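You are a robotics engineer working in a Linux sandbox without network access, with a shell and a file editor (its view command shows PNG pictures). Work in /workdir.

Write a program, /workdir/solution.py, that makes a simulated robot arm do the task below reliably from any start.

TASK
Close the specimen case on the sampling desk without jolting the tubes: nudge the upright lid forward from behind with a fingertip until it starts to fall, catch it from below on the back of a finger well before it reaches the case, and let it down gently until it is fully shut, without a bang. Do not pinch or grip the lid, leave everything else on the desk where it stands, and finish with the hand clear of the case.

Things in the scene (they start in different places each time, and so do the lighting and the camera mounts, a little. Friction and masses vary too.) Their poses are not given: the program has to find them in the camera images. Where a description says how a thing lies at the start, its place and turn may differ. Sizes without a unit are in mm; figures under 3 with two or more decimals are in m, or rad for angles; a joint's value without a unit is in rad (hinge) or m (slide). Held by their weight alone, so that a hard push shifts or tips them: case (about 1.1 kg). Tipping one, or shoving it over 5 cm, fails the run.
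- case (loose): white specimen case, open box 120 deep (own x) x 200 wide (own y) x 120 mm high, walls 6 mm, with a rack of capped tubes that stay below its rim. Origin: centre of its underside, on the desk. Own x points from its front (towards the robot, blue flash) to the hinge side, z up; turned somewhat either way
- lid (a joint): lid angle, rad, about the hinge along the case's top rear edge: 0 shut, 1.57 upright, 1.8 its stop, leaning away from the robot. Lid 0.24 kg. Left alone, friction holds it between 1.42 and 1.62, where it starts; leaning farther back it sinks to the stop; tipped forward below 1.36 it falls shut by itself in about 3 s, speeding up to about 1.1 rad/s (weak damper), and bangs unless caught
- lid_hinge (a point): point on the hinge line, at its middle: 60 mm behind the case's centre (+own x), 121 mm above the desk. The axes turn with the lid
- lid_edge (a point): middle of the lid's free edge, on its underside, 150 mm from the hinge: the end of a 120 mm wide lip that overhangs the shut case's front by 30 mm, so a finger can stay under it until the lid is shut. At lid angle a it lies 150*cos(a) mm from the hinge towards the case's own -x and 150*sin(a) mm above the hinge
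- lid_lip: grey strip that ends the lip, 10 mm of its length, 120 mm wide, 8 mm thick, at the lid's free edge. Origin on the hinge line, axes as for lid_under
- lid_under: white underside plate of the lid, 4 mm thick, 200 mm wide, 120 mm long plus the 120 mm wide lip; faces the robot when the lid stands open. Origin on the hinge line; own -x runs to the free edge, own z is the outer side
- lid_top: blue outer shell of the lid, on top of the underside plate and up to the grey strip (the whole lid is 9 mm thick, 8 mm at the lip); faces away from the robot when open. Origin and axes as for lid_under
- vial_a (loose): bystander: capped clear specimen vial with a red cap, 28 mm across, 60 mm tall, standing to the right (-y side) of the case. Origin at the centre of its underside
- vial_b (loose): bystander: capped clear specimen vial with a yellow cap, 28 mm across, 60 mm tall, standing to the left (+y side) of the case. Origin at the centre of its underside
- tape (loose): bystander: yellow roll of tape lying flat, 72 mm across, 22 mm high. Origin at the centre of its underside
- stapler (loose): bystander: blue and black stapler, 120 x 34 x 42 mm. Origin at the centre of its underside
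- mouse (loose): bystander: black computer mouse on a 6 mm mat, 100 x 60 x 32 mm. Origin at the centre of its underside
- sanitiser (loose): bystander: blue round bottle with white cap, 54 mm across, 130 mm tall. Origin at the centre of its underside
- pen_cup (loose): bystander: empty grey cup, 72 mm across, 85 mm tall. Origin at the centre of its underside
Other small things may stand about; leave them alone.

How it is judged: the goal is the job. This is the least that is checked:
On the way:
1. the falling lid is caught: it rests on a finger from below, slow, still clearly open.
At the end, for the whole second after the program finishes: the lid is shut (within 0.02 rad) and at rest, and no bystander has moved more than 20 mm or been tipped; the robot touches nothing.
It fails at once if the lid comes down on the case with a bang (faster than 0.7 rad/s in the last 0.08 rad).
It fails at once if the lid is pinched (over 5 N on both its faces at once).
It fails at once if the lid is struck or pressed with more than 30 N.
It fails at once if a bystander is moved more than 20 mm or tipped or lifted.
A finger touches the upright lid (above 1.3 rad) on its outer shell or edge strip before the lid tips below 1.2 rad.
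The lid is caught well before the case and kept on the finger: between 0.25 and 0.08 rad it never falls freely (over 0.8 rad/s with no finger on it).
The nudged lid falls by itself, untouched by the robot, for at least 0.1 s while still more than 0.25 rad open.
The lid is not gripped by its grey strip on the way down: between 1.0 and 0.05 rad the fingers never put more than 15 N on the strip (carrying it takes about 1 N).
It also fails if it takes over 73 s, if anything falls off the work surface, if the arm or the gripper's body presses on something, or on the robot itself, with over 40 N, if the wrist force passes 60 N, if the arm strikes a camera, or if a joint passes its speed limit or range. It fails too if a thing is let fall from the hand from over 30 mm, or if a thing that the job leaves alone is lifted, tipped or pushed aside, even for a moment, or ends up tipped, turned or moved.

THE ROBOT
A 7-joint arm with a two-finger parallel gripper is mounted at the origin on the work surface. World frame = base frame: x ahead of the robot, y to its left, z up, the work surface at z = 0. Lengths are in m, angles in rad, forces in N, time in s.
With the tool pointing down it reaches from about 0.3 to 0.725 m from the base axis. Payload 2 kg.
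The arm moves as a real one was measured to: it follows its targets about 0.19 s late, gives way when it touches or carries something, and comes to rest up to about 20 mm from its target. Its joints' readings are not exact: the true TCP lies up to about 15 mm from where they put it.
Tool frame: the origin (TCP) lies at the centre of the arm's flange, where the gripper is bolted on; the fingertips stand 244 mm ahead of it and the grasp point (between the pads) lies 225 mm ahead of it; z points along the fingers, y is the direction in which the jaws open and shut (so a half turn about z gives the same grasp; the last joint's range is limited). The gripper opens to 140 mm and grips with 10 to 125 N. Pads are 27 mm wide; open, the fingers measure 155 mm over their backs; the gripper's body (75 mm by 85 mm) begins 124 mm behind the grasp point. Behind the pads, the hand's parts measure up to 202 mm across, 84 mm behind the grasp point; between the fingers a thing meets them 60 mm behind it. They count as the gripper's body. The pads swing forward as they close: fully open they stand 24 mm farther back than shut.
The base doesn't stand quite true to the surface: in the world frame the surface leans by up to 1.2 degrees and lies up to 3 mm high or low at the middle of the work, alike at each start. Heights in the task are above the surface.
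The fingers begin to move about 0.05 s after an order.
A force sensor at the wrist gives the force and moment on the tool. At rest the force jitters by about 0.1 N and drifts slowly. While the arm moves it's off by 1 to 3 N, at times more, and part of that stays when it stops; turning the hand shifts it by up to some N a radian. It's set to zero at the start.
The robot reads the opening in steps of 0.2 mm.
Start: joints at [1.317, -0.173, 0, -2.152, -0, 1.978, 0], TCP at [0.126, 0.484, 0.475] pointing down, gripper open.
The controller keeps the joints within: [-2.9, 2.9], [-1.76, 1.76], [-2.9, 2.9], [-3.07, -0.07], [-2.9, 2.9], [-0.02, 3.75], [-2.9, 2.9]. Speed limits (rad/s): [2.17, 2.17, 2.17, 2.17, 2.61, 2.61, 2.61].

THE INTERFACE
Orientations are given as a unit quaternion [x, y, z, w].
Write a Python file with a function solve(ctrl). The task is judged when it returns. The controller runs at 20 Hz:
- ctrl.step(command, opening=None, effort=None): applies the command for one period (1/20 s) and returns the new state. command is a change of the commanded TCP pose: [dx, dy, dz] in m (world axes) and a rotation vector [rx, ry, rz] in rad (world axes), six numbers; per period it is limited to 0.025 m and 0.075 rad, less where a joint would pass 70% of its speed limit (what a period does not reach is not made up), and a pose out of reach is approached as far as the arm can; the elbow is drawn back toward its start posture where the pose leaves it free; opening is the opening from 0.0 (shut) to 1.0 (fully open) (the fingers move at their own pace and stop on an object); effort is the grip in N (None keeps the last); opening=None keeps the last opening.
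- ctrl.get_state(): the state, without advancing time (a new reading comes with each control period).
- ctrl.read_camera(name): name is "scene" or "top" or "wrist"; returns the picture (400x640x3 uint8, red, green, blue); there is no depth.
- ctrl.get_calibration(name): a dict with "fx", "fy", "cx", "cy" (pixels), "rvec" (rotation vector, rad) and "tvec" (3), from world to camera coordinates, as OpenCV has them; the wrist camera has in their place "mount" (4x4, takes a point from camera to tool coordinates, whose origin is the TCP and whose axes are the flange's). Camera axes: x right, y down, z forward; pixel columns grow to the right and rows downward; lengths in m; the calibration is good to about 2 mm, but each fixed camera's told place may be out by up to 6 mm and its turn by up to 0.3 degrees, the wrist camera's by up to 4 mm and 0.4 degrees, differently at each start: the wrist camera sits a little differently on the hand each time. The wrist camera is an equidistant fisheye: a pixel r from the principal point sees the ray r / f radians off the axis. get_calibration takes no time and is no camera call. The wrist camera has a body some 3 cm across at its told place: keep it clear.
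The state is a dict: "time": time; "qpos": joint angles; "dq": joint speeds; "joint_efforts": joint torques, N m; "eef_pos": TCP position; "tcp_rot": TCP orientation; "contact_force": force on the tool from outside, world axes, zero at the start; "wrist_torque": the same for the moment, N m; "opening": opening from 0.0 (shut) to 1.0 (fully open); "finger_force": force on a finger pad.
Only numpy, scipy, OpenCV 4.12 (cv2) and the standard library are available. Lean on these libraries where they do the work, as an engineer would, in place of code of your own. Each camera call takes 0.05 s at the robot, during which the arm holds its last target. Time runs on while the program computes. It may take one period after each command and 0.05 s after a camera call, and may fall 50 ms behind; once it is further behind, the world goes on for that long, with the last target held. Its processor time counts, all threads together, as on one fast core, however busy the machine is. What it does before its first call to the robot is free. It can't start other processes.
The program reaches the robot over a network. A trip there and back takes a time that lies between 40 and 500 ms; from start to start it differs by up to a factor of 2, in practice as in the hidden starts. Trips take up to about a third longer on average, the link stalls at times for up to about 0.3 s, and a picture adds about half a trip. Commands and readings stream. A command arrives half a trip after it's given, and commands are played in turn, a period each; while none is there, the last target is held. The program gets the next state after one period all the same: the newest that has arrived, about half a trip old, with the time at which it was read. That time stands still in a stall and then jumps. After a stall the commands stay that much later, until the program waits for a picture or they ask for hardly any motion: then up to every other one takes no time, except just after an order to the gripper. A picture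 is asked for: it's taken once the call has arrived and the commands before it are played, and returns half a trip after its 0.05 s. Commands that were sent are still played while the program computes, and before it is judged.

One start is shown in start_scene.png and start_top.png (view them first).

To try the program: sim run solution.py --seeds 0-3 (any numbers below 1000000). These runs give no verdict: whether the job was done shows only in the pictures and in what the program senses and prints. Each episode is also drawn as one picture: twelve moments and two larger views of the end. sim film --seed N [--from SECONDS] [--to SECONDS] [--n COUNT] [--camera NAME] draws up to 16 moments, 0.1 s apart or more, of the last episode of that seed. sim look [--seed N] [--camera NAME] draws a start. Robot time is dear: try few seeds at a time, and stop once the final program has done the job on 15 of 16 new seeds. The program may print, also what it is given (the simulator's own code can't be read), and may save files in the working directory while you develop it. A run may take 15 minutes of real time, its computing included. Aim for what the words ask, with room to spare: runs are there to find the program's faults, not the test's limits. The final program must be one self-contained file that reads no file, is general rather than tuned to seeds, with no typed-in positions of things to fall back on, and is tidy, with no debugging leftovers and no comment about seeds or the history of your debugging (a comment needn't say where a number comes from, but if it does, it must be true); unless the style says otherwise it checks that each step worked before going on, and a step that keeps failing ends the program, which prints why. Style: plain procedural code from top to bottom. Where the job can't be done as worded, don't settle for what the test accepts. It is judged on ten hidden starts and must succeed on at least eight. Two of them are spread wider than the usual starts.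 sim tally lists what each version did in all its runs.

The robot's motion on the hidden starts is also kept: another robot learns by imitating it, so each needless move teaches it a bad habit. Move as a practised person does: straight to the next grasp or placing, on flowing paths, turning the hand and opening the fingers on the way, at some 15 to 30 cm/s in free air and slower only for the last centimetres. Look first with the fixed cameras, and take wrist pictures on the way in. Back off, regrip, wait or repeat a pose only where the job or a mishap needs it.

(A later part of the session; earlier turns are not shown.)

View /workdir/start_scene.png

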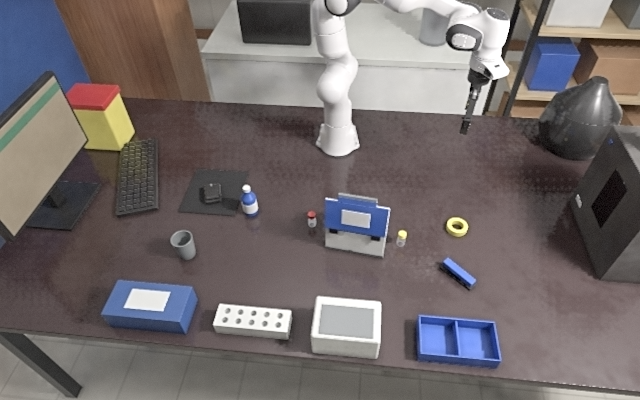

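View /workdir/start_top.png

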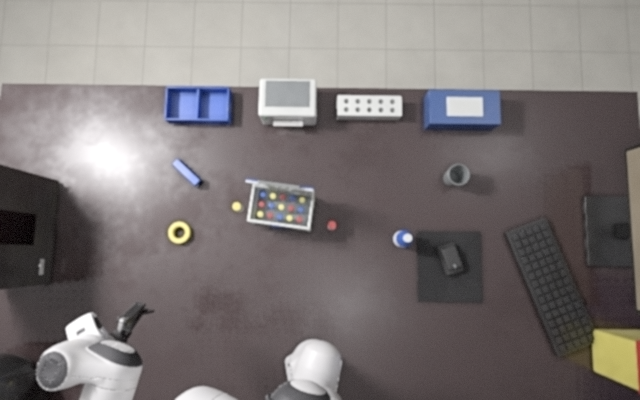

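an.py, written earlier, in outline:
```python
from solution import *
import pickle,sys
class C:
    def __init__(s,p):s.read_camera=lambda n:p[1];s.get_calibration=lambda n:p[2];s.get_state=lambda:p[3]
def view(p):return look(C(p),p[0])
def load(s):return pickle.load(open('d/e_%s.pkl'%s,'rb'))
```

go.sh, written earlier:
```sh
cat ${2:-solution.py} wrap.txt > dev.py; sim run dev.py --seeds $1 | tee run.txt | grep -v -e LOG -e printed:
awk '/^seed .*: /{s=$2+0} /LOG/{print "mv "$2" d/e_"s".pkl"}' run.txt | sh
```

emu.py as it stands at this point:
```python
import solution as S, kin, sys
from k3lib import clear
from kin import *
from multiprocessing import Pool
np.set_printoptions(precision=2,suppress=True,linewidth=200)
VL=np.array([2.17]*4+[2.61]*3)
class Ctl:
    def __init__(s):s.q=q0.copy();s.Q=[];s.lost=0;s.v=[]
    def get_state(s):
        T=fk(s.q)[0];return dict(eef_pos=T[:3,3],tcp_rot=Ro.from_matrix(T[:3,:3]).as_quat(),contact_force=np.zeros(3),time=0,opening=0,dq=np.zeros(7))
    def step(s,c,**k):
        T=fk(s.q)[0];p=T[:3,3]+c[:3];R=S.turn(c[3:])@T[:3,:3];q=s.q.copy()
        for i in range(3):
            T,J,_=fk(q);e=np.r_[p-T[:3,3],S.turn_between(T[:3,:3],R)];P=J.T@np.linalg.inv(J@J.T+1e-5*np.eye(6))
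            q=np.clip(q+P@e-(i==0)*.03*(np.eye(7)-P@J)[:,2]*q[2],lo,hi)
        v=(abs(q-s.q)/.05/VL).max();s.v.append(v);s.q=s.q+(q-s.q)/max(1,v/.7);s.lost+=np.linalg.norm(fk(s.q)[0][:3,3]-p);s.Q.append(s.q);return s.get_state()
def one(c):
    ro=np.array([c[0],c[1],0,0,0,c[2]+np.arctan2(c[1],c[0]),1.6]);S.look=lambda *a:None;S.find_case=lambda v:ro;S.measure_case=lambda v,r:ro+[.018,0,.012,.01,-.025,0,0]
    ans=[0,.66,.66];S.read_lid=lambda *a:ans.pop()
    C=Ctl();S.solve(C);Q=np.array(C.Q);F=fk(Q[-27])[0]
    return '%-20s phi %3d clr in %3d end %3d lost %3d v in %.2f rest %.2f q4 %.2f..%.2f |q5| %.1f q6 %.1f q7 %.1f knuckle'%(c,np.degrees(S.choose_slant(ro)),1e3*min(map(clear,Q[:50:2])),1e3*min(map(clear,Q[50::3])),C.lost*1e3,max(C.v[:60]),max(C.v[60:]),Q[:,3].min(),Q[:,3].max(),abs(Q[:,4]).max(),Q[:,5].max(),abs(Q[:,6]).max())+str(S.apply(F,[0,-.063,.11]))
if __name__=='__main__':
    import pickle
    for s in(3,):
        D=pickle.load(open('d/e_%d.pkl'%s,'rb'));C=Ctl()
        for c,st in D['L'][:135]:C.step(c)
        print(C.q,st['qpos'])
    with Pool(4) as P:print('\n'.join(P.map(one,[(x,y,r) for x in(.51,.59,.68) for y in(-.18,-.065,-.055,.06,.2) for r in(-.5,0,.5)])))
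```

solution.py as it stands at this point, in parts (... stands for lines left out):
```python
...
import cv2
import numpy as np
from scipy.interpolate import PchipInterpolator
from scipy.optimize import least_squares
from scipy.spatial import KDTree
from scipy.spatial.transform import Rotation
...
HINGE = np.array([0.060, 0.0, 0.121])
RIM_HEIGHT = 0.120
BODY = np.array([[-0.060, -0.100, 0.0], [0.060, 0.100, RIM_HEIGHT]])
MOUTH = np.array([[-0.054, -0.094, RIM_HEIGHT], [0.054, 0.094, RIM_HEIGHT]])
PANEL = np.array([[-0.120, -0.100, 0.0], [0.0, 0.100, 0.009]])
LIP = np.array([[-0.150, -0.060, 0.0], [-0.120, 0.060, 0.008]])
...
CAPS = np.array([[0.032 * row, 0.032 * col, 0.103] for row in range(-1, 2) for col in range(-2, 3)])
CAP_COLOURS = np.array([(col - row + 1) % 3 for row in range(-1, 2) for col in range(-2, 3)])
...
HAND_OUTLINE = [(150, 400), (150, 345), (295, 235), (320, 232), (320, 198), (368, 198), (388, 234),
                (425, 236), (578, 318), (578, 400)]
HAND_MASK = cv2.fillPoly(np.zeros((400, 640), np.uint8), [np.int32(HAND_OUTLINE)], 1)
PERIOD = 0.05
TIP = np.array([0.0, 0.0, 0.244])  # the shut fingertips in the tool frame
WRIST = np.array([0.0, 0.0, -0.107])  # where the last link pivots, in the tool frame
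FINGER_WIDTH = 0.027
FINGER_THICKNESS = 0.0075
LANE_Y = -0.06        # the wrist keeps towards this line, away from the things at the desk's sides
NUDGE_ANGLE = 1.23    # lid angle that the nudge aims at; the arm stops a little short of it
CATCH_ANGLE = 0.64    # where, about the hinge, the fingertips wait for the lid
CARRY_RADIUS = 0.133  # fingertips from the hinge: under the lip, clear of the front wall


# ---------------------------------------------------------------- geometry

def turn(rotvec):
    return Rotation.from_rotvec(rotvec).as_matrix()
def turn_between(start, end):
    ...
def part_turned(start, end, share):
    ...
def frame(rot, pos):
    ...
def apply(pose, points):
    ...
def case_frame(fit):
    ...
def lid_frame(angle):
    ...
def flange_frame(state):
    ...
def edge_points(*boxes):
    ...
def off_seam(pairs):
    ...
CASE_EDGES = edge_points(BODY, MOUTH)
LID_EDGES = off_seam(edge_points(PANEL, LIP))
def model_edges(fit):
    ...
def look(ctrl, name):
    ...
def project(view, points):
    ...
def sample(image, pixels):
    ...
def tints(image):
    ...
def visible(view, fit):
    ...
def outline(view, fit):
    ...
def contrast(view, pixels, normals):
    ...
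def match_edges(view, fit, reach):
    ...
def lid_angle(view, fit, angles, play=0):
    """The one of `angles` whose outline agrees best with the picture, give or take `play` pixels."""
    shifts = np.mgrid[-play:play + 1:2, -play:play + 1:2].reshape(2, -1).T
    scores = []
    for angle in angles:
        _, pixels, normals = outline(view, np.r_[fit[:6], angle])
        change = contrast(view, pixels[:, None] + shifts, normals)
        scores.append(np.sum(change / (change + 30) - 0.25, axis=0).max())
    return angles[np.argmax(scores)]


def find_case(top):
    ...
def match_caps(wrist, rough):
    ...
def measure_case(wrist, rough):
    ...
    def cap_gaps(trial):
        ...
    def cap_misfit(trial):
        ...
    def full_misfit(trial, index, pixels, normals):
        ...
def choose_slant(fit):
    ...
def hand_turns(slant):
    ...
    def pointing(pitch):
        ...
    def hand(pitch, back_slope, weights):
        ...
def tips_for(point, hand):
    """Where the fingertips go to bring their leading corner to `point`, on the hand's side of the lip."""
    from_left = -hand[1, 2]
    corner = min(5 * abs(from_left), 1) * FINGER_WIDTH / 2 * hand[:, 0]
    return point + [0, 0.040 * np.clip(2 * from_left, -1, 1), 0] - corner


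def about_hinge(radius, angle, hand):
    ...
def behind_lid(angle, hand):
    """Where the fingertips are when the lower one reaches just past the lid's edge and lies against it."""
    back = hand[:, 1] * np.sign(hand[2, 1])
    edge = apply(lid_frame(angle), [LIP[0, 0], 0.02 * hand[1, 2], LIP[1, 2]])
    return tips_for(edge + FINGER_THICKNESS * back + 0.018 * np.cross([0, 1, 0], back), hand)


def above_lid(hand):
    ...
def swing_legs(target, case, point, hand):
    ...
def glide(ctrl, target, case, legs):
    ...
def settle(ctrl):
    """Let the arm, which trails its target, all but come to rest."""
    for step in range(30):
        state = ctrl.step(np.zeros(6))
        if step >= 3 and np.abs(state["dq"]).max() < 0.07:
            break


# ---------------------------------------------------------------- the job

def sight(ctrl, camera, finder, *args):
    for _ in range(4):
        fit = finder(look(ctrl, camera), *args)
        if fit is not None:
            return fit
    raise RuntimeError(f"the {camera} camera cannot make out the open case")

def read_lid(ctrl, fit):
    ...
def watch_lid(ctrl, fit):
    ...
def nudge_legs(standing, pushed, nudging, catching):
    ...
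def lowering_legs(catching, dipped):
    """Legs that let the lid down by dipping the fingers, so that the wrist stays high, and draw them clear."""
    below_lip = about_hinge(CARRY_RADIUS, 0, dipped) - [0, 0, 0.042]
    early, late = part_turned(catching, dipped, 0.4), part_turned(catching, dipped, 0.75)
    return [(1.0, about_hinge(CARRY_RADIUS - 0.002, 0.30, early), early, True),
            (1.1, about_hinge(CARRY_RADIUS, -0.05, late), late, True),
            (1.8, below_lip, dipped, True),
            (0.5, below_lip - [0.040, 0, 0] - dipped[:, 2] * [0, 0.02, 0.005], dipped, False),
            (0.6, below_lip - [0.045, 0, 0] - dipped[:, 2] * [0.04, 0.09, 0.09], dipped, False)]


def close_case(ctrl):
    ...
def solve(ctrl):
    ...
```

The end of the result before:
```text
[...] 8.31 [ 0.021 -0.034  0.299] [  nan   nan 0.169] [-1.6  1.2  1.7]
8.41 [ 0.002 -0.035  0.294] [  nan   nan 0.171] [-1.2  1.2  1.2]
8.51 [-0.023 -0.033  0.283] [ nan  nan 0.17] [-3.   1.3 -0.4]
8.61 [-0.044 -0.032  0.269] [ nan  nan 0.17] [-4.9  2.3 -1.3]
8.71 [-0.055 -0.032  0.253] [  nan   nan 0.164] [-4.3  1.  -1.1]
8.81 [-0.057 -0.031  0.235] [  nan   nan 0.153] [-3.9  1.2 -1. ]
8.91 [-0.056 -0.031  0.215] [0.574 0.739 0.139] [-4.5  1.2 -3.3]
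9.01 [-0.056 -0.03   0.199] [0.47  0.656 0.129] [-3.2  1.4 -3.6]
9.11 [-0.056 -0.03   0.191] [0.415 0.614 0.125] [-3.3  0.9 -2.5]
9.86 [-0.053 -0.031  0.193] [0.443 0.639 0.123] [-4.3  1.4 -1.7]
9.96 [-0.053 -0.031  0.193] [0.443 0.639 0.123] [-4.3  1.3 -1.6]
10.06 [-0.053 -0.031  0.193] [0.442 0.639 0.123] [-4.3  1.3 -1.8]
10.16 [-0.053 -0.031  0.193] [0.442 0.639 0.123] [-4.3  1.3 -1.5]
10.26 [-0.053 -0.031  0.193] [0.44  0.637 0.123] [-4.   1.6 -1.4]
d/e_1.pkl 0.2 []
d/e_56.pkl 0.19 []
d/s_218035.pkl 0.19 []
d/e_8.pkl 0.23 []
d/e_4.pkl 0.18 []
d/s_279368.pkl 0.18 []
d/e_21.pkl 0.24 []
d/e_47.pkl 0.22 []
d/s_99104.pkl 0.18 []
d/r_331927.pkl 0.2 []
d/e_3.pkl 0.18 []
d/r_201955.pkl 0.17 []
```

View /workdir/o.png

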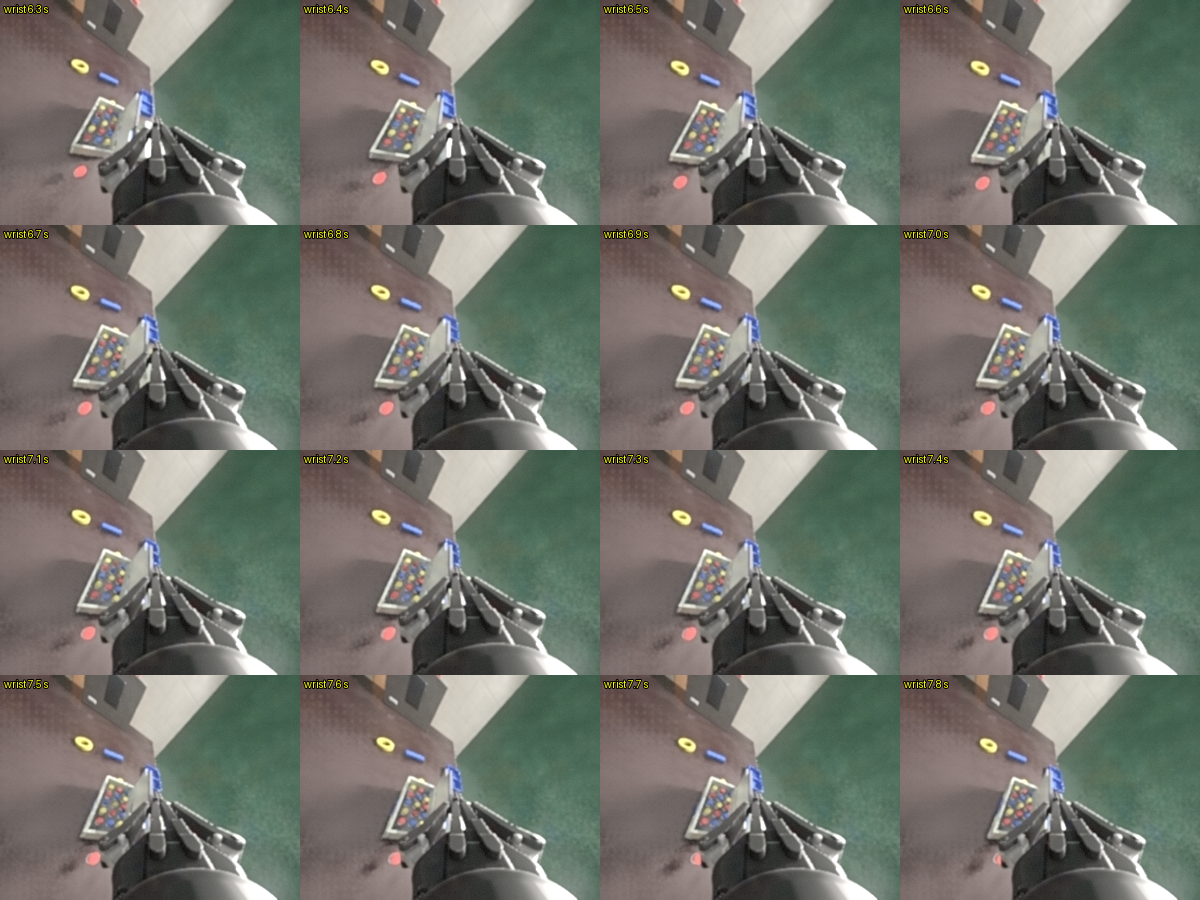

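```bash
cd /workdir; cat > fz.py <<'E'
import subprocess,sys,cv2,numpy as np
s,a=sys.argv[1],float(sys.argv[2]);dt=float(sys.argv[3]) if len(sys.argv)>3 else .1
im=cv2.imread(subprocess.check_output(f'sim film --seed {s} --from {a} --to {a+15*dt+.001} --n 16 --camera wrist',shell=True).split()[1].decode())
T=[cv2.putText(cv2.resize(im[r*225+75:r*225+155,c*300+105:c*300+200],None,fx=4.5,fy=4.5,interpolation=cv2.INTER_CUBIC),'%.1f'%(a+dt*(4*r+c)),(0,25),0,1,(0,255,255),2) for r in range(4) for c in range(4)]
cv2.imwrite('o.png',np.vstack([np.hstack(T[i:i+4]) for i in range(0,16,4)]))
E
python3 fz.py 1 7.9
```

View /workdir/o.png

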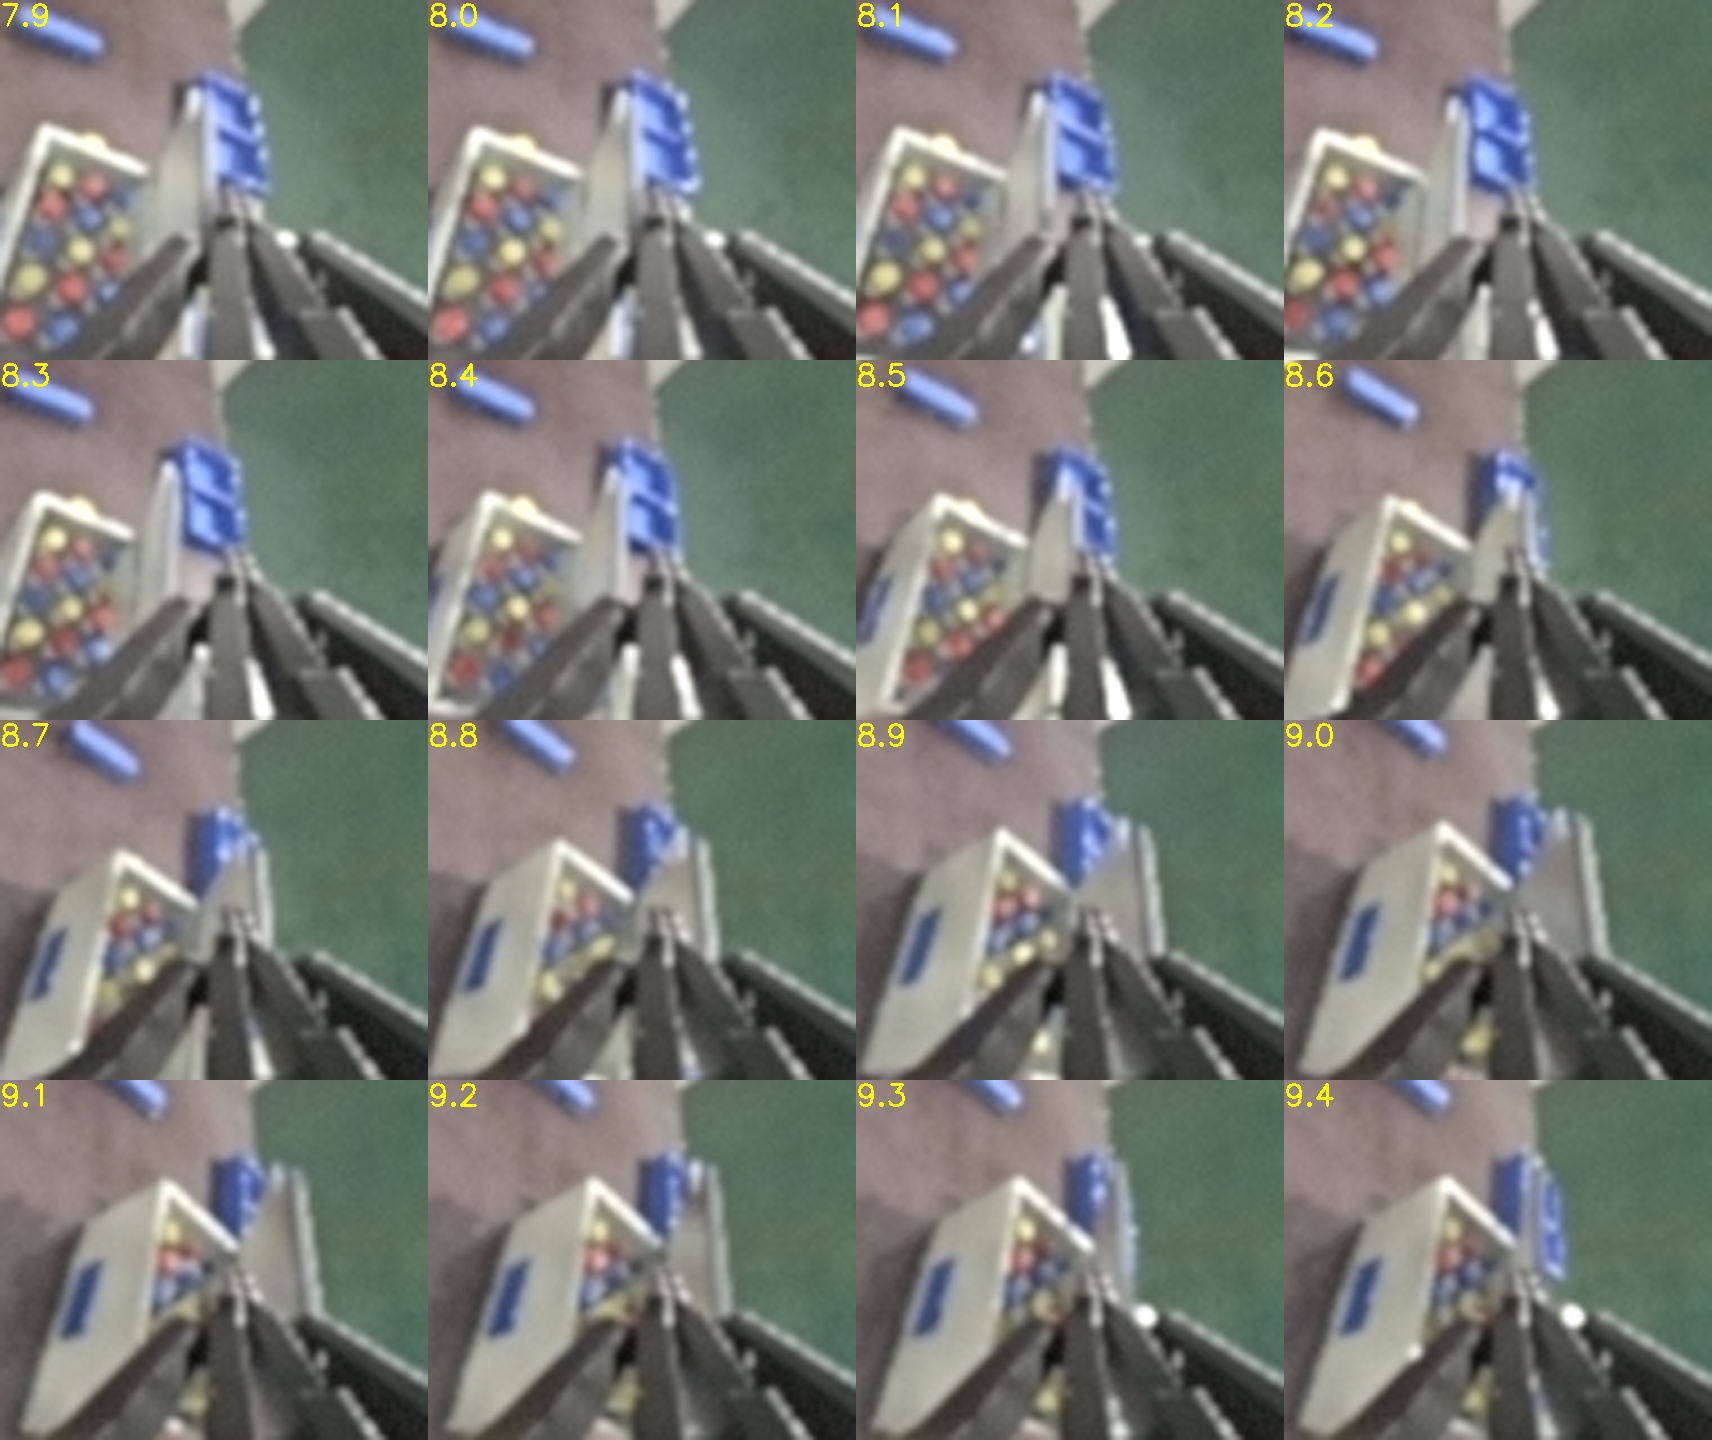

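```bash
cd /workdir; cat > t8.py <<'E'
from an import *
A=np.arange(0,1.81,.03)
def scores(view,fit,play=6):
    shifts=np.mgrid[-play:play+1:2,-play:play+1:2].reshape(2,-1).T;out=[]
    free=np.r_[np.zeros(len(CASE_EDGES),bool),LID_EDGES[:,0,0]<-.02]
    for a in A:
        i,p,n=outline(view,np.r_[fit[:6],a]);c=contrast(view,p[:,None]+shifts,n);t=contrast(view,p[:,None]+shifts,n[:,::-1]*[1,-1])
        s1=c/(c+30);d=np.maximum(c-3*t,0);s2=d/(d+15);f=free[i]
        out.append([s1[f].mean(0).max(),s2.mean(0).max(),s2[f].mean(0).max(),(s2[f].mean(0)+.5*s2[~f].mean(0)).max()])
    return np.array(out)
for s in sys.argv[1:]:
    D=load(s);print(s,[round(p[3]['time'],2) for p in D['P']],[p[4] for p in D['P']])
    for p in D['P'][1:]:
        if p[0]!='wrist':continue
        S=scores(view(p),D['fit'][0]);print('   ',' | '.join('%.2f m%.2f'%(A[x.argmax()],x.max()/x[abs(A-A[x.argmax()])>.2].max()) for x in S.T))
E
OMP_NUM_THREADS=1 python3 t8.py 3 4 56 47 1 8 21
```

```text
3 [0.18, 3.84, 8.04, 13.09] [0, 67, 145, 241]
    1.47 m1.56 | 1.47 m1.21 | 1.47 m1.78 | 1.47 m1.37
    0.72 m1.37 | 0.72 m1.30 | 0.75 m1.74 | 0.72 m1.32
    0.03 m1.73 | 0.00 m1.96 | 0.00 m2.25 | 0.00 m2.23
4 [0.18, 3.69, 8.15, 8.4, 13.26, 13.51] [0, 64, 147, 147, 239, 239]
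    1.56 m1.23 | 1.56 m1.14 | 1.56 m1.27 | 1.56 m1.16
    0.60 m1.62 | 0.63 m1.19 | 0.54 m1.82 | 0.54 m1.35
    0.00 m1.18 | 0.00 m1.16 | 0.00 m1.20 | 0.00 m1.19
56 [0.19, 3.71, 8.18, 13.24] [0, 64, 147, 243]
    1.53 m1.38 | 1.53 m1.19 | 1.53 m1.32 | 1.53 m1.36
    0.18 m1.02 | 0.66 m1.21 | 0.66 m1.05 | 0.66 m1.06
    0.00 m1.26 | 0.00 m1.50 | 0.00 m1.68 | 0.00 m1.84
47 [0.22, 5.62, 9.79, 10.14, 10.5, 10.85, 16.67] [0, 101, 177, 177, 177, 177, 286]
    1.56 m1.29 | 1.56 m1.15 | 1.56 m1.23 | 1.56 m1.19
    1.11 m1.12 | 1.08 m1.18 | 1.11 m1.27 | 1.08 m1.23
    0.96 m1.10 | 0.96 m1.10 | 0.96 m1.27 | 0.96 m1.16
    0.75 m1.19 | 0.75 m1.13 | 0.75 m1.31 | 0.75 m1.19
    0.66 m1.29 | 0.66 m1.20 | 0.66 m1.53 | 0.66 m1.35
    0.00 m1.02 | 0.00 m1.42 | 0.03 m1.11 | 0.00 m1.35
1 [0.2, 5.58, 9.43, 9.75, 15.53] [0, 101, 171, 171, 280]
    1.50 m1.46 | 1.47 m1.14 | 1.50 m1.50 | 1.50 m1.25
    0.57 m1.20 | 0.57 m1.14 | 0.54 m1.36 | 0.69 m1.10
    0.63 m1.17 | 0.63 m1.21 | 0.57 m1.49 | 0.63 m1.25
    0.00 m1.28 | 0.00 m1.41 | 0.03 m1.73 | 0.00 m1.87
8 [0.23, 5.21, 9.53, 9.91, 15.72] [0, 92, 171, 171, 280]
    1.62 m1.17 | 1.62 m1.14 | 1.62 m1.08 | 1.62 m1.15
    0.24 m1.15 | 0.81 m1.06 | 0.84 m1.34 | 0.81 m1.34
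    0.66 m1.03 | 0.54 m1.19 | 0.66 m1.53 | 0.66 m1.44
    0.03 m1.87 | 0.03 m1.38 | 0.03 m1.87 | 0.03 m1.65
21 [0.24, 5.85, 10.01, 10.39, 10.78, 16.68] [0, 104, 179, 179, 179, 289]
    1.53 m1.07 | 1.53 m1.09 | 1.53 m1.03 | 1.53 m1.04
    0.90 m1.43 | 0.90 m1.14 | 0.90 m1.71 | 0.90 m1.38
    0.69 m1.03 | 0.69 m1.06 | 0.69 m1.21 | 0.69 m1.09
    0.69 m1.04 | 0.69 m1.06 | 0.66 m1.19 | 0.66 m1.07
    0.03 m1.26 | 0.00 m1.55 | 0.03 m1.58 | 0.03 m1.65
```

```bash
cd /workdir; python3 an.py 21 -v | tail -56|head -48; python3 - <<'E'
from an import *
for s in (47,21,8):
    D=load(s);i=D['P'][1][4];S=[l[1] for l in D['L'][:i]];P=np.array([apply(flange_frame(x),TIP) for x in S])
    print((np.linalg.norm(np.diff(P,axis=0),axis=1)*1e3).round(1),[abs(l[0]).max()>0 for l in D['L']].index(False),S[-1]['dq'],S[-1]['qpos'])
E
```

```text
9.67 [-0.056 -0.038  0.19 ] [0.41  0.633 0.122] [ 0.6  0.  -0.3]
10.93 [-0.052 -0.037  0.193] [0.447 0.666 0.121] [-0.3  0.6 -0.7]
11.03 [-0.052 -0.037  0.193] [0.447 0.666 0.121] [-0.2  0.5 -0.8]
11.13 [-0.052 -0.037  0.193] [0.447 0.666 0.121] [-0.2  0.5 -0.8]
11.23 [-0.052 -0.037  0.193] [0.447 0.666 0.121] [-0.2  0.5 -1.1]
11.33 [-0.052 -0.037  0.193] [0.447 0.665 0.121] [-0.3  0.1 -0.8]
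11.43 [-0.052 -0.037  0.193] [0.443 0.664 0.121] [-0.7  0.1 -0.1]
11.53 [-0.052 -0.037  0.191] [0.428 0.654 0.12 ] [-0.5  0.4 -0.1]
11.63 [-0.053 -0.035  0.187] [0.401 0.638 0.118] [-0.6 -0.4  0.1]
11.73 [-0.054 -0.034  0.183] [0.362 0.613 0.117] [-2.  -0.8  0.7]
11.83 [-0.057 -0.034  0.178] [0.315 0.578 0.117] [-1.7 -1.3  0.7]
11.93 [-0.061 -0.034  0.172] [0.269 0.541 0.118] [-1.1 -1.5 -0.3]
12.03 [-0.063 -0.035  0.168] [0.227 0.505 0.118] [-0.5 -0.6 -0.1]
12.13 [-0.066 -0.035  0.164] [0.192 0.476 0.119] [-0.  -1.5 -0.7]
12.23 [-0.068 -0.034  0.16 ] [0.163 0.454 0.12 ] [-0.4 -1.  -0.1]
12.33 [-0.07  -0.034  0.157] [0.135 0.433 0.121] [-0.4 -1.6 -0.8]
12.43 [-0.072 -0.034  0.153] [0.106 0.408 0.122] [ 0.2 -1.7 -0.6]
12.53 [-0.074 -0.034  0.149] [0.076 0.379 0.123] [-0.2 -1.5 -0.4]
12.63 [-0.076 -0.033  0.145] [0.046 0.353 0.124] [-1.  -1.5 -0.8]
12.73 [-0.078 -0.033  0.142] [0.017 0.326 0.125] [-0.1 -1.  -0.3]
12.83 [-0.08  -0.033  0.138] [-0.008  0.298  0.127] [-0.2 -1.1 -0.7]
12.93 [-0.083 -0.033  0.135] [-0.031  0.276  0.129] [-0.6 -0.7 -0.4]
13.03 [-0.084 -0.032  0.132] [-0.05   0.256  0.13 ] [ 0.1 -0.7 -0.7]
13.13 [-0.086 -0.032  0.13 ] [-0.066  0.237  0.131] [-0.1 -0.6 -0.5]
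13.23 [-0.087 -0.031  0.128] [-0.08   0.223  0.132] [-0.2 -0.9 -0.5]
13.33 [-0.088 -0.031  0.125] [-0.094  0.213  0.133] [ 0.3 -0.9 -0.7]
13.43 [-0.089 -0.032  0.123] [-0.111  0.197  0.134] [ 0.3 -0.1 -0.7]
13.53 [-0.09  -0.032  0.12 ] [-0.131  0.173  0.135] [-0.  -0.7 -0.7]
13.63 [-0.091 -0.032  0.116] [-0.152  0.147  0.136] [ 0.4 -0.4 -0.5]
13.73 [-0.092 -0.032  0.113] [-0.172  0.117  0.137] [ 0.4 -0.  -0.8]
13.83 [-0.093 -0.033  0.11 ] [-0.192  0.096  0.138] [-0.1 -0.5 -0.7]
13.93 [-0.093 -0.033  0.107] [-0.21   0.078  0.139] [ 0.3 -0.  -0.7]
14.03 [-0.093 -0.033  0.104] [-0.227  0.061  0.139] [ 0.1 -0.1 -0.7]
14.13 [-0.093 -0.033  0.102] [-0.195  0.045  0.139] [-0.6 -0.1 -0.2]
14.23 [-0.093 -0.033  0.099] [-0.215  0.031  0.14 ] [-1.2  0.4 -0.2]
14.33 [-0.093 -0.033  0.096] [-0.234  0.028  0.14 ] [-1.1 -0.  -0.5]
14.43 [-0.091 -0.033  0.095] [-0.29   0.021  0.139] [-3.3 -0.2  1.5]
14.53 [-0.09  -0.033  0.095] [-0.294  0.026  0.138] [-3.2  0.5  2. ]
14.63 [-0.089 -0.032  0.095] [-0.296  0.045  0.137] [-3.2 -0.1  2.5]
14.73 [-0.088 -0.032  0.094] [-0.3    0.049  0.136] [-3.5 -0.3  2.2]
14.83 [-0.087 -0.032  0.094] [-0.304  0.052  0.135] [-3.7  0.1  3. ]
14.93 [-0.086 -0.031  0.094] [-0.307  0.072  0.134] [-4.1  0.1  3.2]
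15.03 [-0.085 -0.031  0.094] [-0.309  0.077  0.133] [-3.6 -0.   3.3]
15.13 [-0.085 -0.031  0.093] [-0.312  0.075  0.133] [-1.9 -0.1  1.6]
15.23 [-0.085 -0.032  0.092] [-0.32   0.061  0.133] [ 0.7 -0.2  0.7]
15.33 [-0.09  -0.033  0.087] [-0.299 -0.01   0.139] [ 0.8 -0.  -0.1]
15.43 [-0.099 -0.036  0.081] [-0.32  -0.175  0.15 ] [ 0.7 -0.5 -0.7]
15.53 [-0.109 -0.04   0.078] [ nan  nan 0.16] [ 0.2  0.2 -0.8]
[ 0.   0.   0.   0.   0.   0.   0.2  0.7  1.4  2.1  2.7  3.3  4.   4.8  5.7  6.7  7.6  8.3  8.7  9.   9.1  9.3  9.4  9.4  9.5  9.8 10.1 10.5 11.  11.4 11.9 12.4 12.9 13.2 13.6 14.1 14.5 14.8 15.2
 15.5 15.7 15.9 16.2 16.5 16.9 17.3 17.7 18.  18.1 18.2 18.3 18.5 18.6 18.5 18.2 17.8 17.5 17.3 17.  16.6 16.2 15.5 14.8 14.2 13.6 12.9 11.9 10.7  9.3  7.8  6.6  5.6  4.8  3.9  3.1  2.2  1.2  0.7
  0.7  0.9  0.9  0.9  0.8  0.6  0.5  0.4  0.4  0.4  0.4  0.4  0.4  0.4  0.4  0.3  0.1  0.1  0.1  0.1  0.1  0.1] 71 [-0.132  0.001  0.142  0.001 -0.028  0.019  0.009] [-0.187  0.226 -0.192 -1.758  1.094  1.865  0.404]
[ 0.   0.   0.   0.   0.   0.   0.1  0.5  1.2  1.9  2.4  2.9  3.5  4.2  5.   5.9  6.8  7.7  8.4  8.9  9.1  9.2  9.4  9.6  9.9 10.3 10.6 10.9 11.1 11.3 11.6 12.  12.4 12.8 13.2 13.6 14.1 14.5 14.9
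 15.3 16.  16.6 17.1 17.6 18.2 18.8 19.3 19.7 19.9 19.9 20.  20.2 20.4 20.7 20.9 20.9 20.6 20.1 19.7 19.5 19.3 19.  18.6 17.9 17.  16.2 15.5 14.9 14.4 13.7 12.8 11.4  9.7  8.   6.7  5.6  4.7  3.8
  2.7  1.6  0.7  0.1  0.4  0.5  0.5  0.4  0.3  0.2  0.1  0.1  0.1  0.1  0.1  0.1  0.1  0.1  0.1  0.1  0.1  0.1  0.1  0.1  0.1] 74 [-0.151  0.001  0.152 -0.001 -0.003  0.007  0.001] [-0.241  0.054 -0.398 -2.089  1.348  1.98   0.383]
[ 0.   0.   0.   0.   0.   0.   0.2  0.7  1.4  2.3  3.1  3.8  4.7  5.8  7.   8.   8.8  9.3  9.6  9.9 10.2  8.7 12.4 10.8 11.  11.3 11.7 12.2 12.8 13.2 13.5 13.8 14.2 14.6 14.9 15.2 15.5 13.3 19.3
 14.2 20.3 17.7 17.8 17.8 17.8 17.9 14.9 17.6 20.2 17.  16.7 13.6 18.6 15.2 14.4 11.4 15.1 12.3 11.6 10.6  9.2  7.7  6.3  5.2  3.5  3.8  2.1  1.1  0.5  0.6  0.8  0.9  0.8  0.6  0.4  0.3  0.2  0.2
  0.2  0.2  0.2  0.2  0.2  0.2  0.2  0.2  0.2  0.2  0.2  0.2  0.3] 62 [-0.114  0.001  0.124  0.003 -0.     0.011  0.002] [ 0.148  0.15  -0.224 -1.768  0.885  1.994  0.41 ]
```

```bash
cd /workdir; cat > low.py <<'E'
from an import *
for s in sys.argv[1:]:
    D=load(s);fit=D['fit'][0];I=np.linalg.inv(case_frame(fit));T=flange_frame(D['P'][0][3]);sg=np.sign(choose_slant(D['rough'][0]));K=[.0135,.0075*sg,.244];Cs=[]
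    for c,st in D['L']:
        T=frame(turn(c[3:])@T[:3,:3],T[:3,3]+c[:3]);Cs.append(apply(I@T,K))
    i=D['P'][-2][4];Cs=np.array(Cs[i:-27])*1e3;M=np.array([apply(I@flange_frame(l[1]),K) for l in D['L'][i:-20]])*1e3;F=np.array([l[1]['contact_force'] for l in D['L'][i:]]);F-=F[0]
    Z=np.arange(190,84,-10);f=lambda X,k:np.interp(Z,X[::-1,2],X[::-1,k]).round().astype(int)
    print(s,int(np.degrees(choose_slant(D['rough'][0]))),Z,'endz',M[-1].round(),'dF',abs(F).max(0).round(1));print('  cmd x',f(Cs,0),'y',f(Cs,1));print('  act x',f(M,0),'y',f(M,1));print('  dif x',f(M,0)-f(Cs,0))
E
python3 low.py 47 1 8 21
```

```text
47 -48 [190 180 170 160 150 140 130 120 110 100  90] endz [-73. -36.  87.] dF [2.2 1.2 2.7]
  cmd x [-42 -51 -59 -64 -67 -70 -72 -72 -71 -69 -64] y [-40 -40 -39 -38 -37 -36 -35 -34 -34 -34 -35]
  act x [-38 -44 -50 -56 -61 -65 -69 -71 -73 -74 -71] y [-40 -41 -42 -43 -42 -41 -39 -38 -38 -36 -35]
  dif x [ 4  7  9  8  6  5  3  1 -2 -5 -7]
1 -56 [190 180 170 160 150 140 130 120 110 100  90] endz [-74. -37.  87.] dF [2.1 1.5 2.5]
  cmd x [-41 -50 -59 -64 -68 -71 -73 -73 -71 -69 -64] y [-39 -39 -38 -37 -36 -35 -34 -34 -34 -34 -35]
  act x [-39 -42 -48 -55 -61 -65 -69 -72 -74 -74 -71] y [-40 -42 -42 -41 -41 -40 -38 -37 -36 -35 -36]
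  dif x [ 2  8 11  9  7  6  4  1 -3 -5 -7]
8 -28 [190 180 170 160 150 140 130 120 110 100  90] endz [-71. -25.  87.] dF [2.4 1.7 1.5]
  cmd x [-42 -51 -58 -63 -66 -69 -71 -71 -70 -68 -64] y [-33 -33 -33 -32 -30 -28 -27 -25 -25 -24 -26]
  act x [-39 -45 -52 -57 -62 -66 -70 -72 -73 -74 -70] y [-31 -33 -34 -34 -33 -30 -28 -27 -26 -21 -24]
  dif x [ 3  6  6  6  4  3  1 -1 -3 -6 -6]
21 -72 [190 180 170 160 150 140 130 120 110 100  90] endz [-75. -37.  88.] dF [3.9 2.2 4.1]
  cmd x [-42 -51 -60 -65 -70 -73 -75 -75 -73 -69 -62] y [-36 -35 -34 -34 -33 -33 -32 -32 -33 -33 -32]
  act x [-38 -41 -47 -53 -59 -65 -71 -75 -78 -78 -73] y [-41 -39 -39 -39 -38 -38 -36 -36 -37 -37 -37]
  dif x [  4  10  13  12  11   8   4   0  -5  -9 -11]
```

```bash
cd /workdir; python3 - <<'E'
s=open('solution.py').read()
a=s.index('    early, late = ');b=s.index('            (0.5, below_lip')
s=s[:a]+'''    return [(1.3, about_hinge(CARRY_RADIUS, 0.33, dipped), dipped, False),
            (0.9, about_hinge(CARRY_RADIUS, 0, dipped), dipped, False),
            (2.1, below_lip, dipped, False),
'''+s[b:]
s=s.replace("0.040 * np.clip(2","0.046 * np.clip(2").replace("0.02 * hand[1, 2], LIP","0.027 * hand[1, 2], LIP")
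a=s.index('    scores = []\n');b=s.index('    return angles[np')
s=s[:a]+'''    swings = np.r_[np.zeros(len(CASE_EDGES), bool), LID_EDGES[:, 0, 0] < -0.02]
    scores = []
    for angle in angles:
        index, pixels, normals = outline(view, np.r_[fit[:6], angle])
        across = contrast(view, pixels[:, None] + shifts, normals)
        along = contrast(view, pixels[:, None] + shifts, normals[:, ::-1] * [1, -1])
        clean = np.maximum(across - 3 * along, 0)
        support = clean / (clean + 15)
        on_lid = swings[index]
        weights = np.where(on_lid, 2 / max(on_lid.sum(), 1), 1 / max((~on_lid).sum(), 1))
        scores.append((weights @ support).max())
'''+s[b:]
a=s.index('    for step in range(30)');b=s.index('\n\n# ---------------------------------------------------------------- the job')
s=s[:a]+'''    states = []
    for _ in range(24):
        states.append(ctrl.step(np.zeros(6)))
        if len(states) >= 4:
            old, new = states[-3], states[-1]
            moved = np.linalg.norm(apply(flange_frame(new), TIP) - apply(flange_frame(old), TIP))
            if moved < 0.04 * (new["time"] - old["time"]):
                break
'''+s[b:]
s=s.replace("/ 0.27\n","/ 0.25\n")
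open('solution.py','w').write(s)
E
sed -i 's/time=0,opening=0/time=.05*len(s.Q),opening=0/' emu.py
bash go.sh 21,8,44,16; python3 an.py 21 8 44 16; python3 low.py 21 8 44 16; sim tally | tail -2
```

```text
seed 21: ran (17.37 s, 0.33 s of it while the program computed)
  peaks (forces smoothed over 0.04 s; joint_speed as a share of its limit): {'wrist_N': 2.5, 'joint_speed': 0.35}
    The lid was caught and let down; the case is shut.
seed 8: ran (17.0 s, 0.41 s of it while the program computed)
  peaks (forces smoothed over 0.04 s; joint_speed as a share of its limit): {'wrist_N': 3.27, 'joint_speed': 0.52}
    The lid was caught and let down; the case is shut.
seed 44: ran (16.47 s, 0.33 s of it while the program computed)
  peaks (forces smoothed over 0.04 s; joint_speed as a share of its limit): {'wrist_N': 3.05, 'joint_speed': 0.33}
    The lid was caught and let down; the case is shut.
seed 16: ran (16.26 s, 0.42 s of it while the program computed)
  peaks (forces smoothed over 0.04 s; joint_speed as a share of its limit): {'wrist_N': 3.12, 'joint_speed': 0.47}
    The lid was caught and let down; the case is shut.
seed 8 drawn, picture: /workdir/pics/film_20_8.png
seed 16 drawn, picture: /workdir/pics/film_20_16.png
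seed 21 drawn, picture: /workdir/pics/film_20_21.png
seed 44 drawn, picture: /workdir/pics/film_20_44.png
4 run
21 xy [0.643 0.007] ry -0.57 phi -72 a0 1.54 lean [ 0.021 -0.004] | nudge 1.254 rmin 0.127 over 0.173 race 0.90s enter 0.78 rest 0.66 r 0.120| low r 0.133-0.138 wall 0.014 v 0.12 end -0.18 stalls 0
     lid: 1.53s:0.81 1.92s:0.66 8.21s:0.00  caps 15 off [-0.007 -0.009  0.013]
8 xy [0.586 0.172] ry 0.27 phi -28 a0 1.58 lean [ 0.004 -0.017] | nudge 1.275 rmin 0.127 over 0.175 race 0.84s enter 0.72 rest 0.64 r 0.122| low r 0.132-0.136 wall 0.014 v 0.18 end -0.27 stalls 0
     lid: 1.46s:1.02 1.84s:0.84 2.21s:0.66 8.45s:0.00  caps 15 off [ 0.006 -0.001  0.014]
44 xy [ 0.622 -0.161] ry 0.61 phi 75 a0 1.46 lean [ 0.021 -0.018] | nudge 1.251 rmin 0.124 over 0.168 race 0.85s enter 0.77 rest 0.65 r 0.121| low r 0.135-0.141 wall 0.016 v 0.21 end -0.16 stalls 0
     lid: 1.43s:0.75 1.85s:0.66 8.15s:0.00  caps 14 off [0.009 0.005 0.013]
16 xy [ 0.532 -0.092] ry -0.39 phi 31 a0 1.52 lean [ 0.034 -0.025] | nudge 1.241 rmin 0.126 over 0.174 race 0.85s enter 0.78 rest 0.62 r 0.122| low r 0.132-0.137 wall 0.013 v 0.18 end -0.27 stalls 0
     lid: 1.31s:0.99 1.62s:0.84 1.91s:0.63 8.00s:0.03  caps 14 off [0.02  0.007 0.016]
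21 -72 [190 180 170 160 150 140 130 120 110 100  90] endz [-82. -46.  79.] dF [2.2 1.9 1.3]
  cmd x [-44 -54 -61 -63 -65 -67 -68 -68 -68 -68 -68] y [-44 -43 -42 -42 -42 -42 -42 -42 -42 -42 -42]
  act x [-38 -42 -56 -62 -67 -70 -73 -74 -75 -76 -77] y [-46 -47 -46 -46 -45 -46 -46 -46 -46 -46 -45]
  dif x [ 6 12  5  1 -2 -3 -5 -6 -7 -8 -9]
8 -28 [190 180 170 160 150 140 130 120 110 100  90] endz [-77. -28.  83.] dF [1.8 1.6 1.6]
  cmd x [-44 -54 -60 -63 -65 -66 -67 -68 -68 -68 -68] y [-33 -30 -29 -29 -29 -29 -29 -29 -29 -29 -29]
  act x [-37 -44 -53 -60 -67 -70 -72 -74 -75 -75 -74] y [-34 -34 -32 -31 -29 -29 -29 -28 -28 -28 -25]
  dif x [ 7 10  7  3 -2 -4 -5 -6 -7 -7 -6]
44 75 [190 180 170 160 150 140 130 120 110 100  90] endz [-82.  45.  79.] dF [2.3 1.7 2.5]
  cmd x [-43 -54 -61 -64 -66 -67 -68 -68 -68 -68 -68] y [43 43 42 42 42 42 42 42 42 42 42]
  act x [-38 -43 -55 -63 -68 -71 -74 -76 -78 -79 -78] y [48 48 48 45 45 45 45 45 45 45 46]
  dif x [  5  11   6   1  -2  -4  -6  -8 -10 -11 -10]
16 31 [190 180 170 160 150 140 130 120 110 100  90] endz [-77.  32.  83.] dF [1.6 1.9 1.6]
  cmd x [-44 -54 -60 -63 -65 -66 -67 -68 -68 -68 -68] y [36 33 31 31 31 31 31 31 31 31 31]
  act x [-39 -47 -56 -62 -67 -71 -74 -75 -76 -75 -73] y [39 39 36 35 32 31 31 30 30 30 29]
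  dif x [ 5  7  4  1 -2 -5 -7 -7 -8 -7 -5]
version 7, dev.py: 4 runs, on seeds 8,16,21,44; peak wrist force 3 N, highest fall 0 mm, largest shift of a thing to be left alone 0 mm
The program as it stands hasn't run.
```

```bash
cd /workdir; sed -i 's/(0.9, about_hinge(CARRY_RADIUS, 0, dipped), dipped, False)/(0.9, about_hinge(CARRY_RADIUS, 0, dipped), dipped, True)/; s/(2.1, below_lip, dipped, False)/(2.1, below_lip, dipped, True)/; s/RADIUS = 0.133/RADIUS = 0.135/' solution.py
cat > t9.py <<'E'
from an import *
ims=[]
for s in sys.argv[1:]:
    D=load(s);ro=D['rough'][0];v=view(D['P'][1]);caps,px=match_caps(v,ro)
    g=lambda t:(project(v,apply(case_frame(t),caps))-px).ravel()
    r=least_squares(lambda t:np.r_[g(t)/.3,t[3:5]/.02],ro[:6],loss='soft_l1',x_scale=.01).x
    r2=least_squares(lambda t:g(t)/.1,r,loss='cauchy',x_scale=.01).x
    f=measure_case(v,ro);f2=f
    def full(t,i,p,n):return np.r_[g(t)/.15,np.sum((project(v,model_edges(t)[i,0])-p)*n,1)/.7]
    for k in(4,3,3,2,2):f2=least_squares(full,f2,args=match_edges(v,f2,k),loss='cauchy',x_scale=.01).x
    top=lambda t:(apply(np.linalg.inv(case_frame(f))@case_frame(t),[.02,0,.265])*1e3).round(1)
    print(s,'now',f[3:5],np.median(abs(g(f))).round(2),'caps',r2[3:5],top(r2),np.median(abs(g(r2))).round(2),'more',f2[3:5],top(f2))
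E
python3 t9.py 3 4 56 44 16 47 1 8 21
```

```text
3 now [ 0.025 -0.025] 0.09 caps [ 0.026 -0.028] [ 19.6  -0.3 264.6] 0.07 more [ 0.027 -0.025] [ 19.8   0.1 265.6]
4 now [ 0.008 -0.033] 0.17 caps [ 0.027 -0.031] [ 21.1  -0.8 269.2] 0.07 more [ 0.008 -0.026] [ 20.4   0.2 264.2]
56 now [ 0.003 -0.028] 0.12 caps [ 0.022 -0.032] [ 19.9  -1.5 268.2] 0.07 more [ 0.006 -0.032] [ 19.4  -0.6 265. ]
44 now [ 0.021 -0.018] 0.14 caps [ 0.023 -0.035] [ 17.2   0.3 265.2] 0.11 more [ 0.027 -0.022] [ 19.1  -0.6 265.1]
16 now [ 0.034 -0.025] 0.11 caps [ 0.028 -0.037] [ 17.9  -0.8 263.7] 0.06 more [ 0.034 -0.023] [ 20.2   0.2 264.8]
47 now [0.003 0.021] 0.14 caps [0.003 0.01 ] [ 18.4   0.5 264.5] 0.06 more [0.004 0.021] [ 20.   -0.5 265.8]
1 now [0.005 0.014] 0.1 caps [-0.006  0.015] [ 20.1   1.6 265.1] 0.07 more [0.005 0.013] [ 19.8  -0.  265.1]
8 now [ 0.004 -0.017] 0.16 caps [ 0.009 -0.008] [ 20.5  -1.5 266.5] 0.06 more [ 0.039 -0.047] [ 13.2  -2.1 264.8]
21 now [ 0.021 -0.004] 0.14 caps [0.014 0.017] [ 22.    1.5 266.7] 0.04 more [ 0.022 -0.009] [ 19.3  -0.7 265.5]
```

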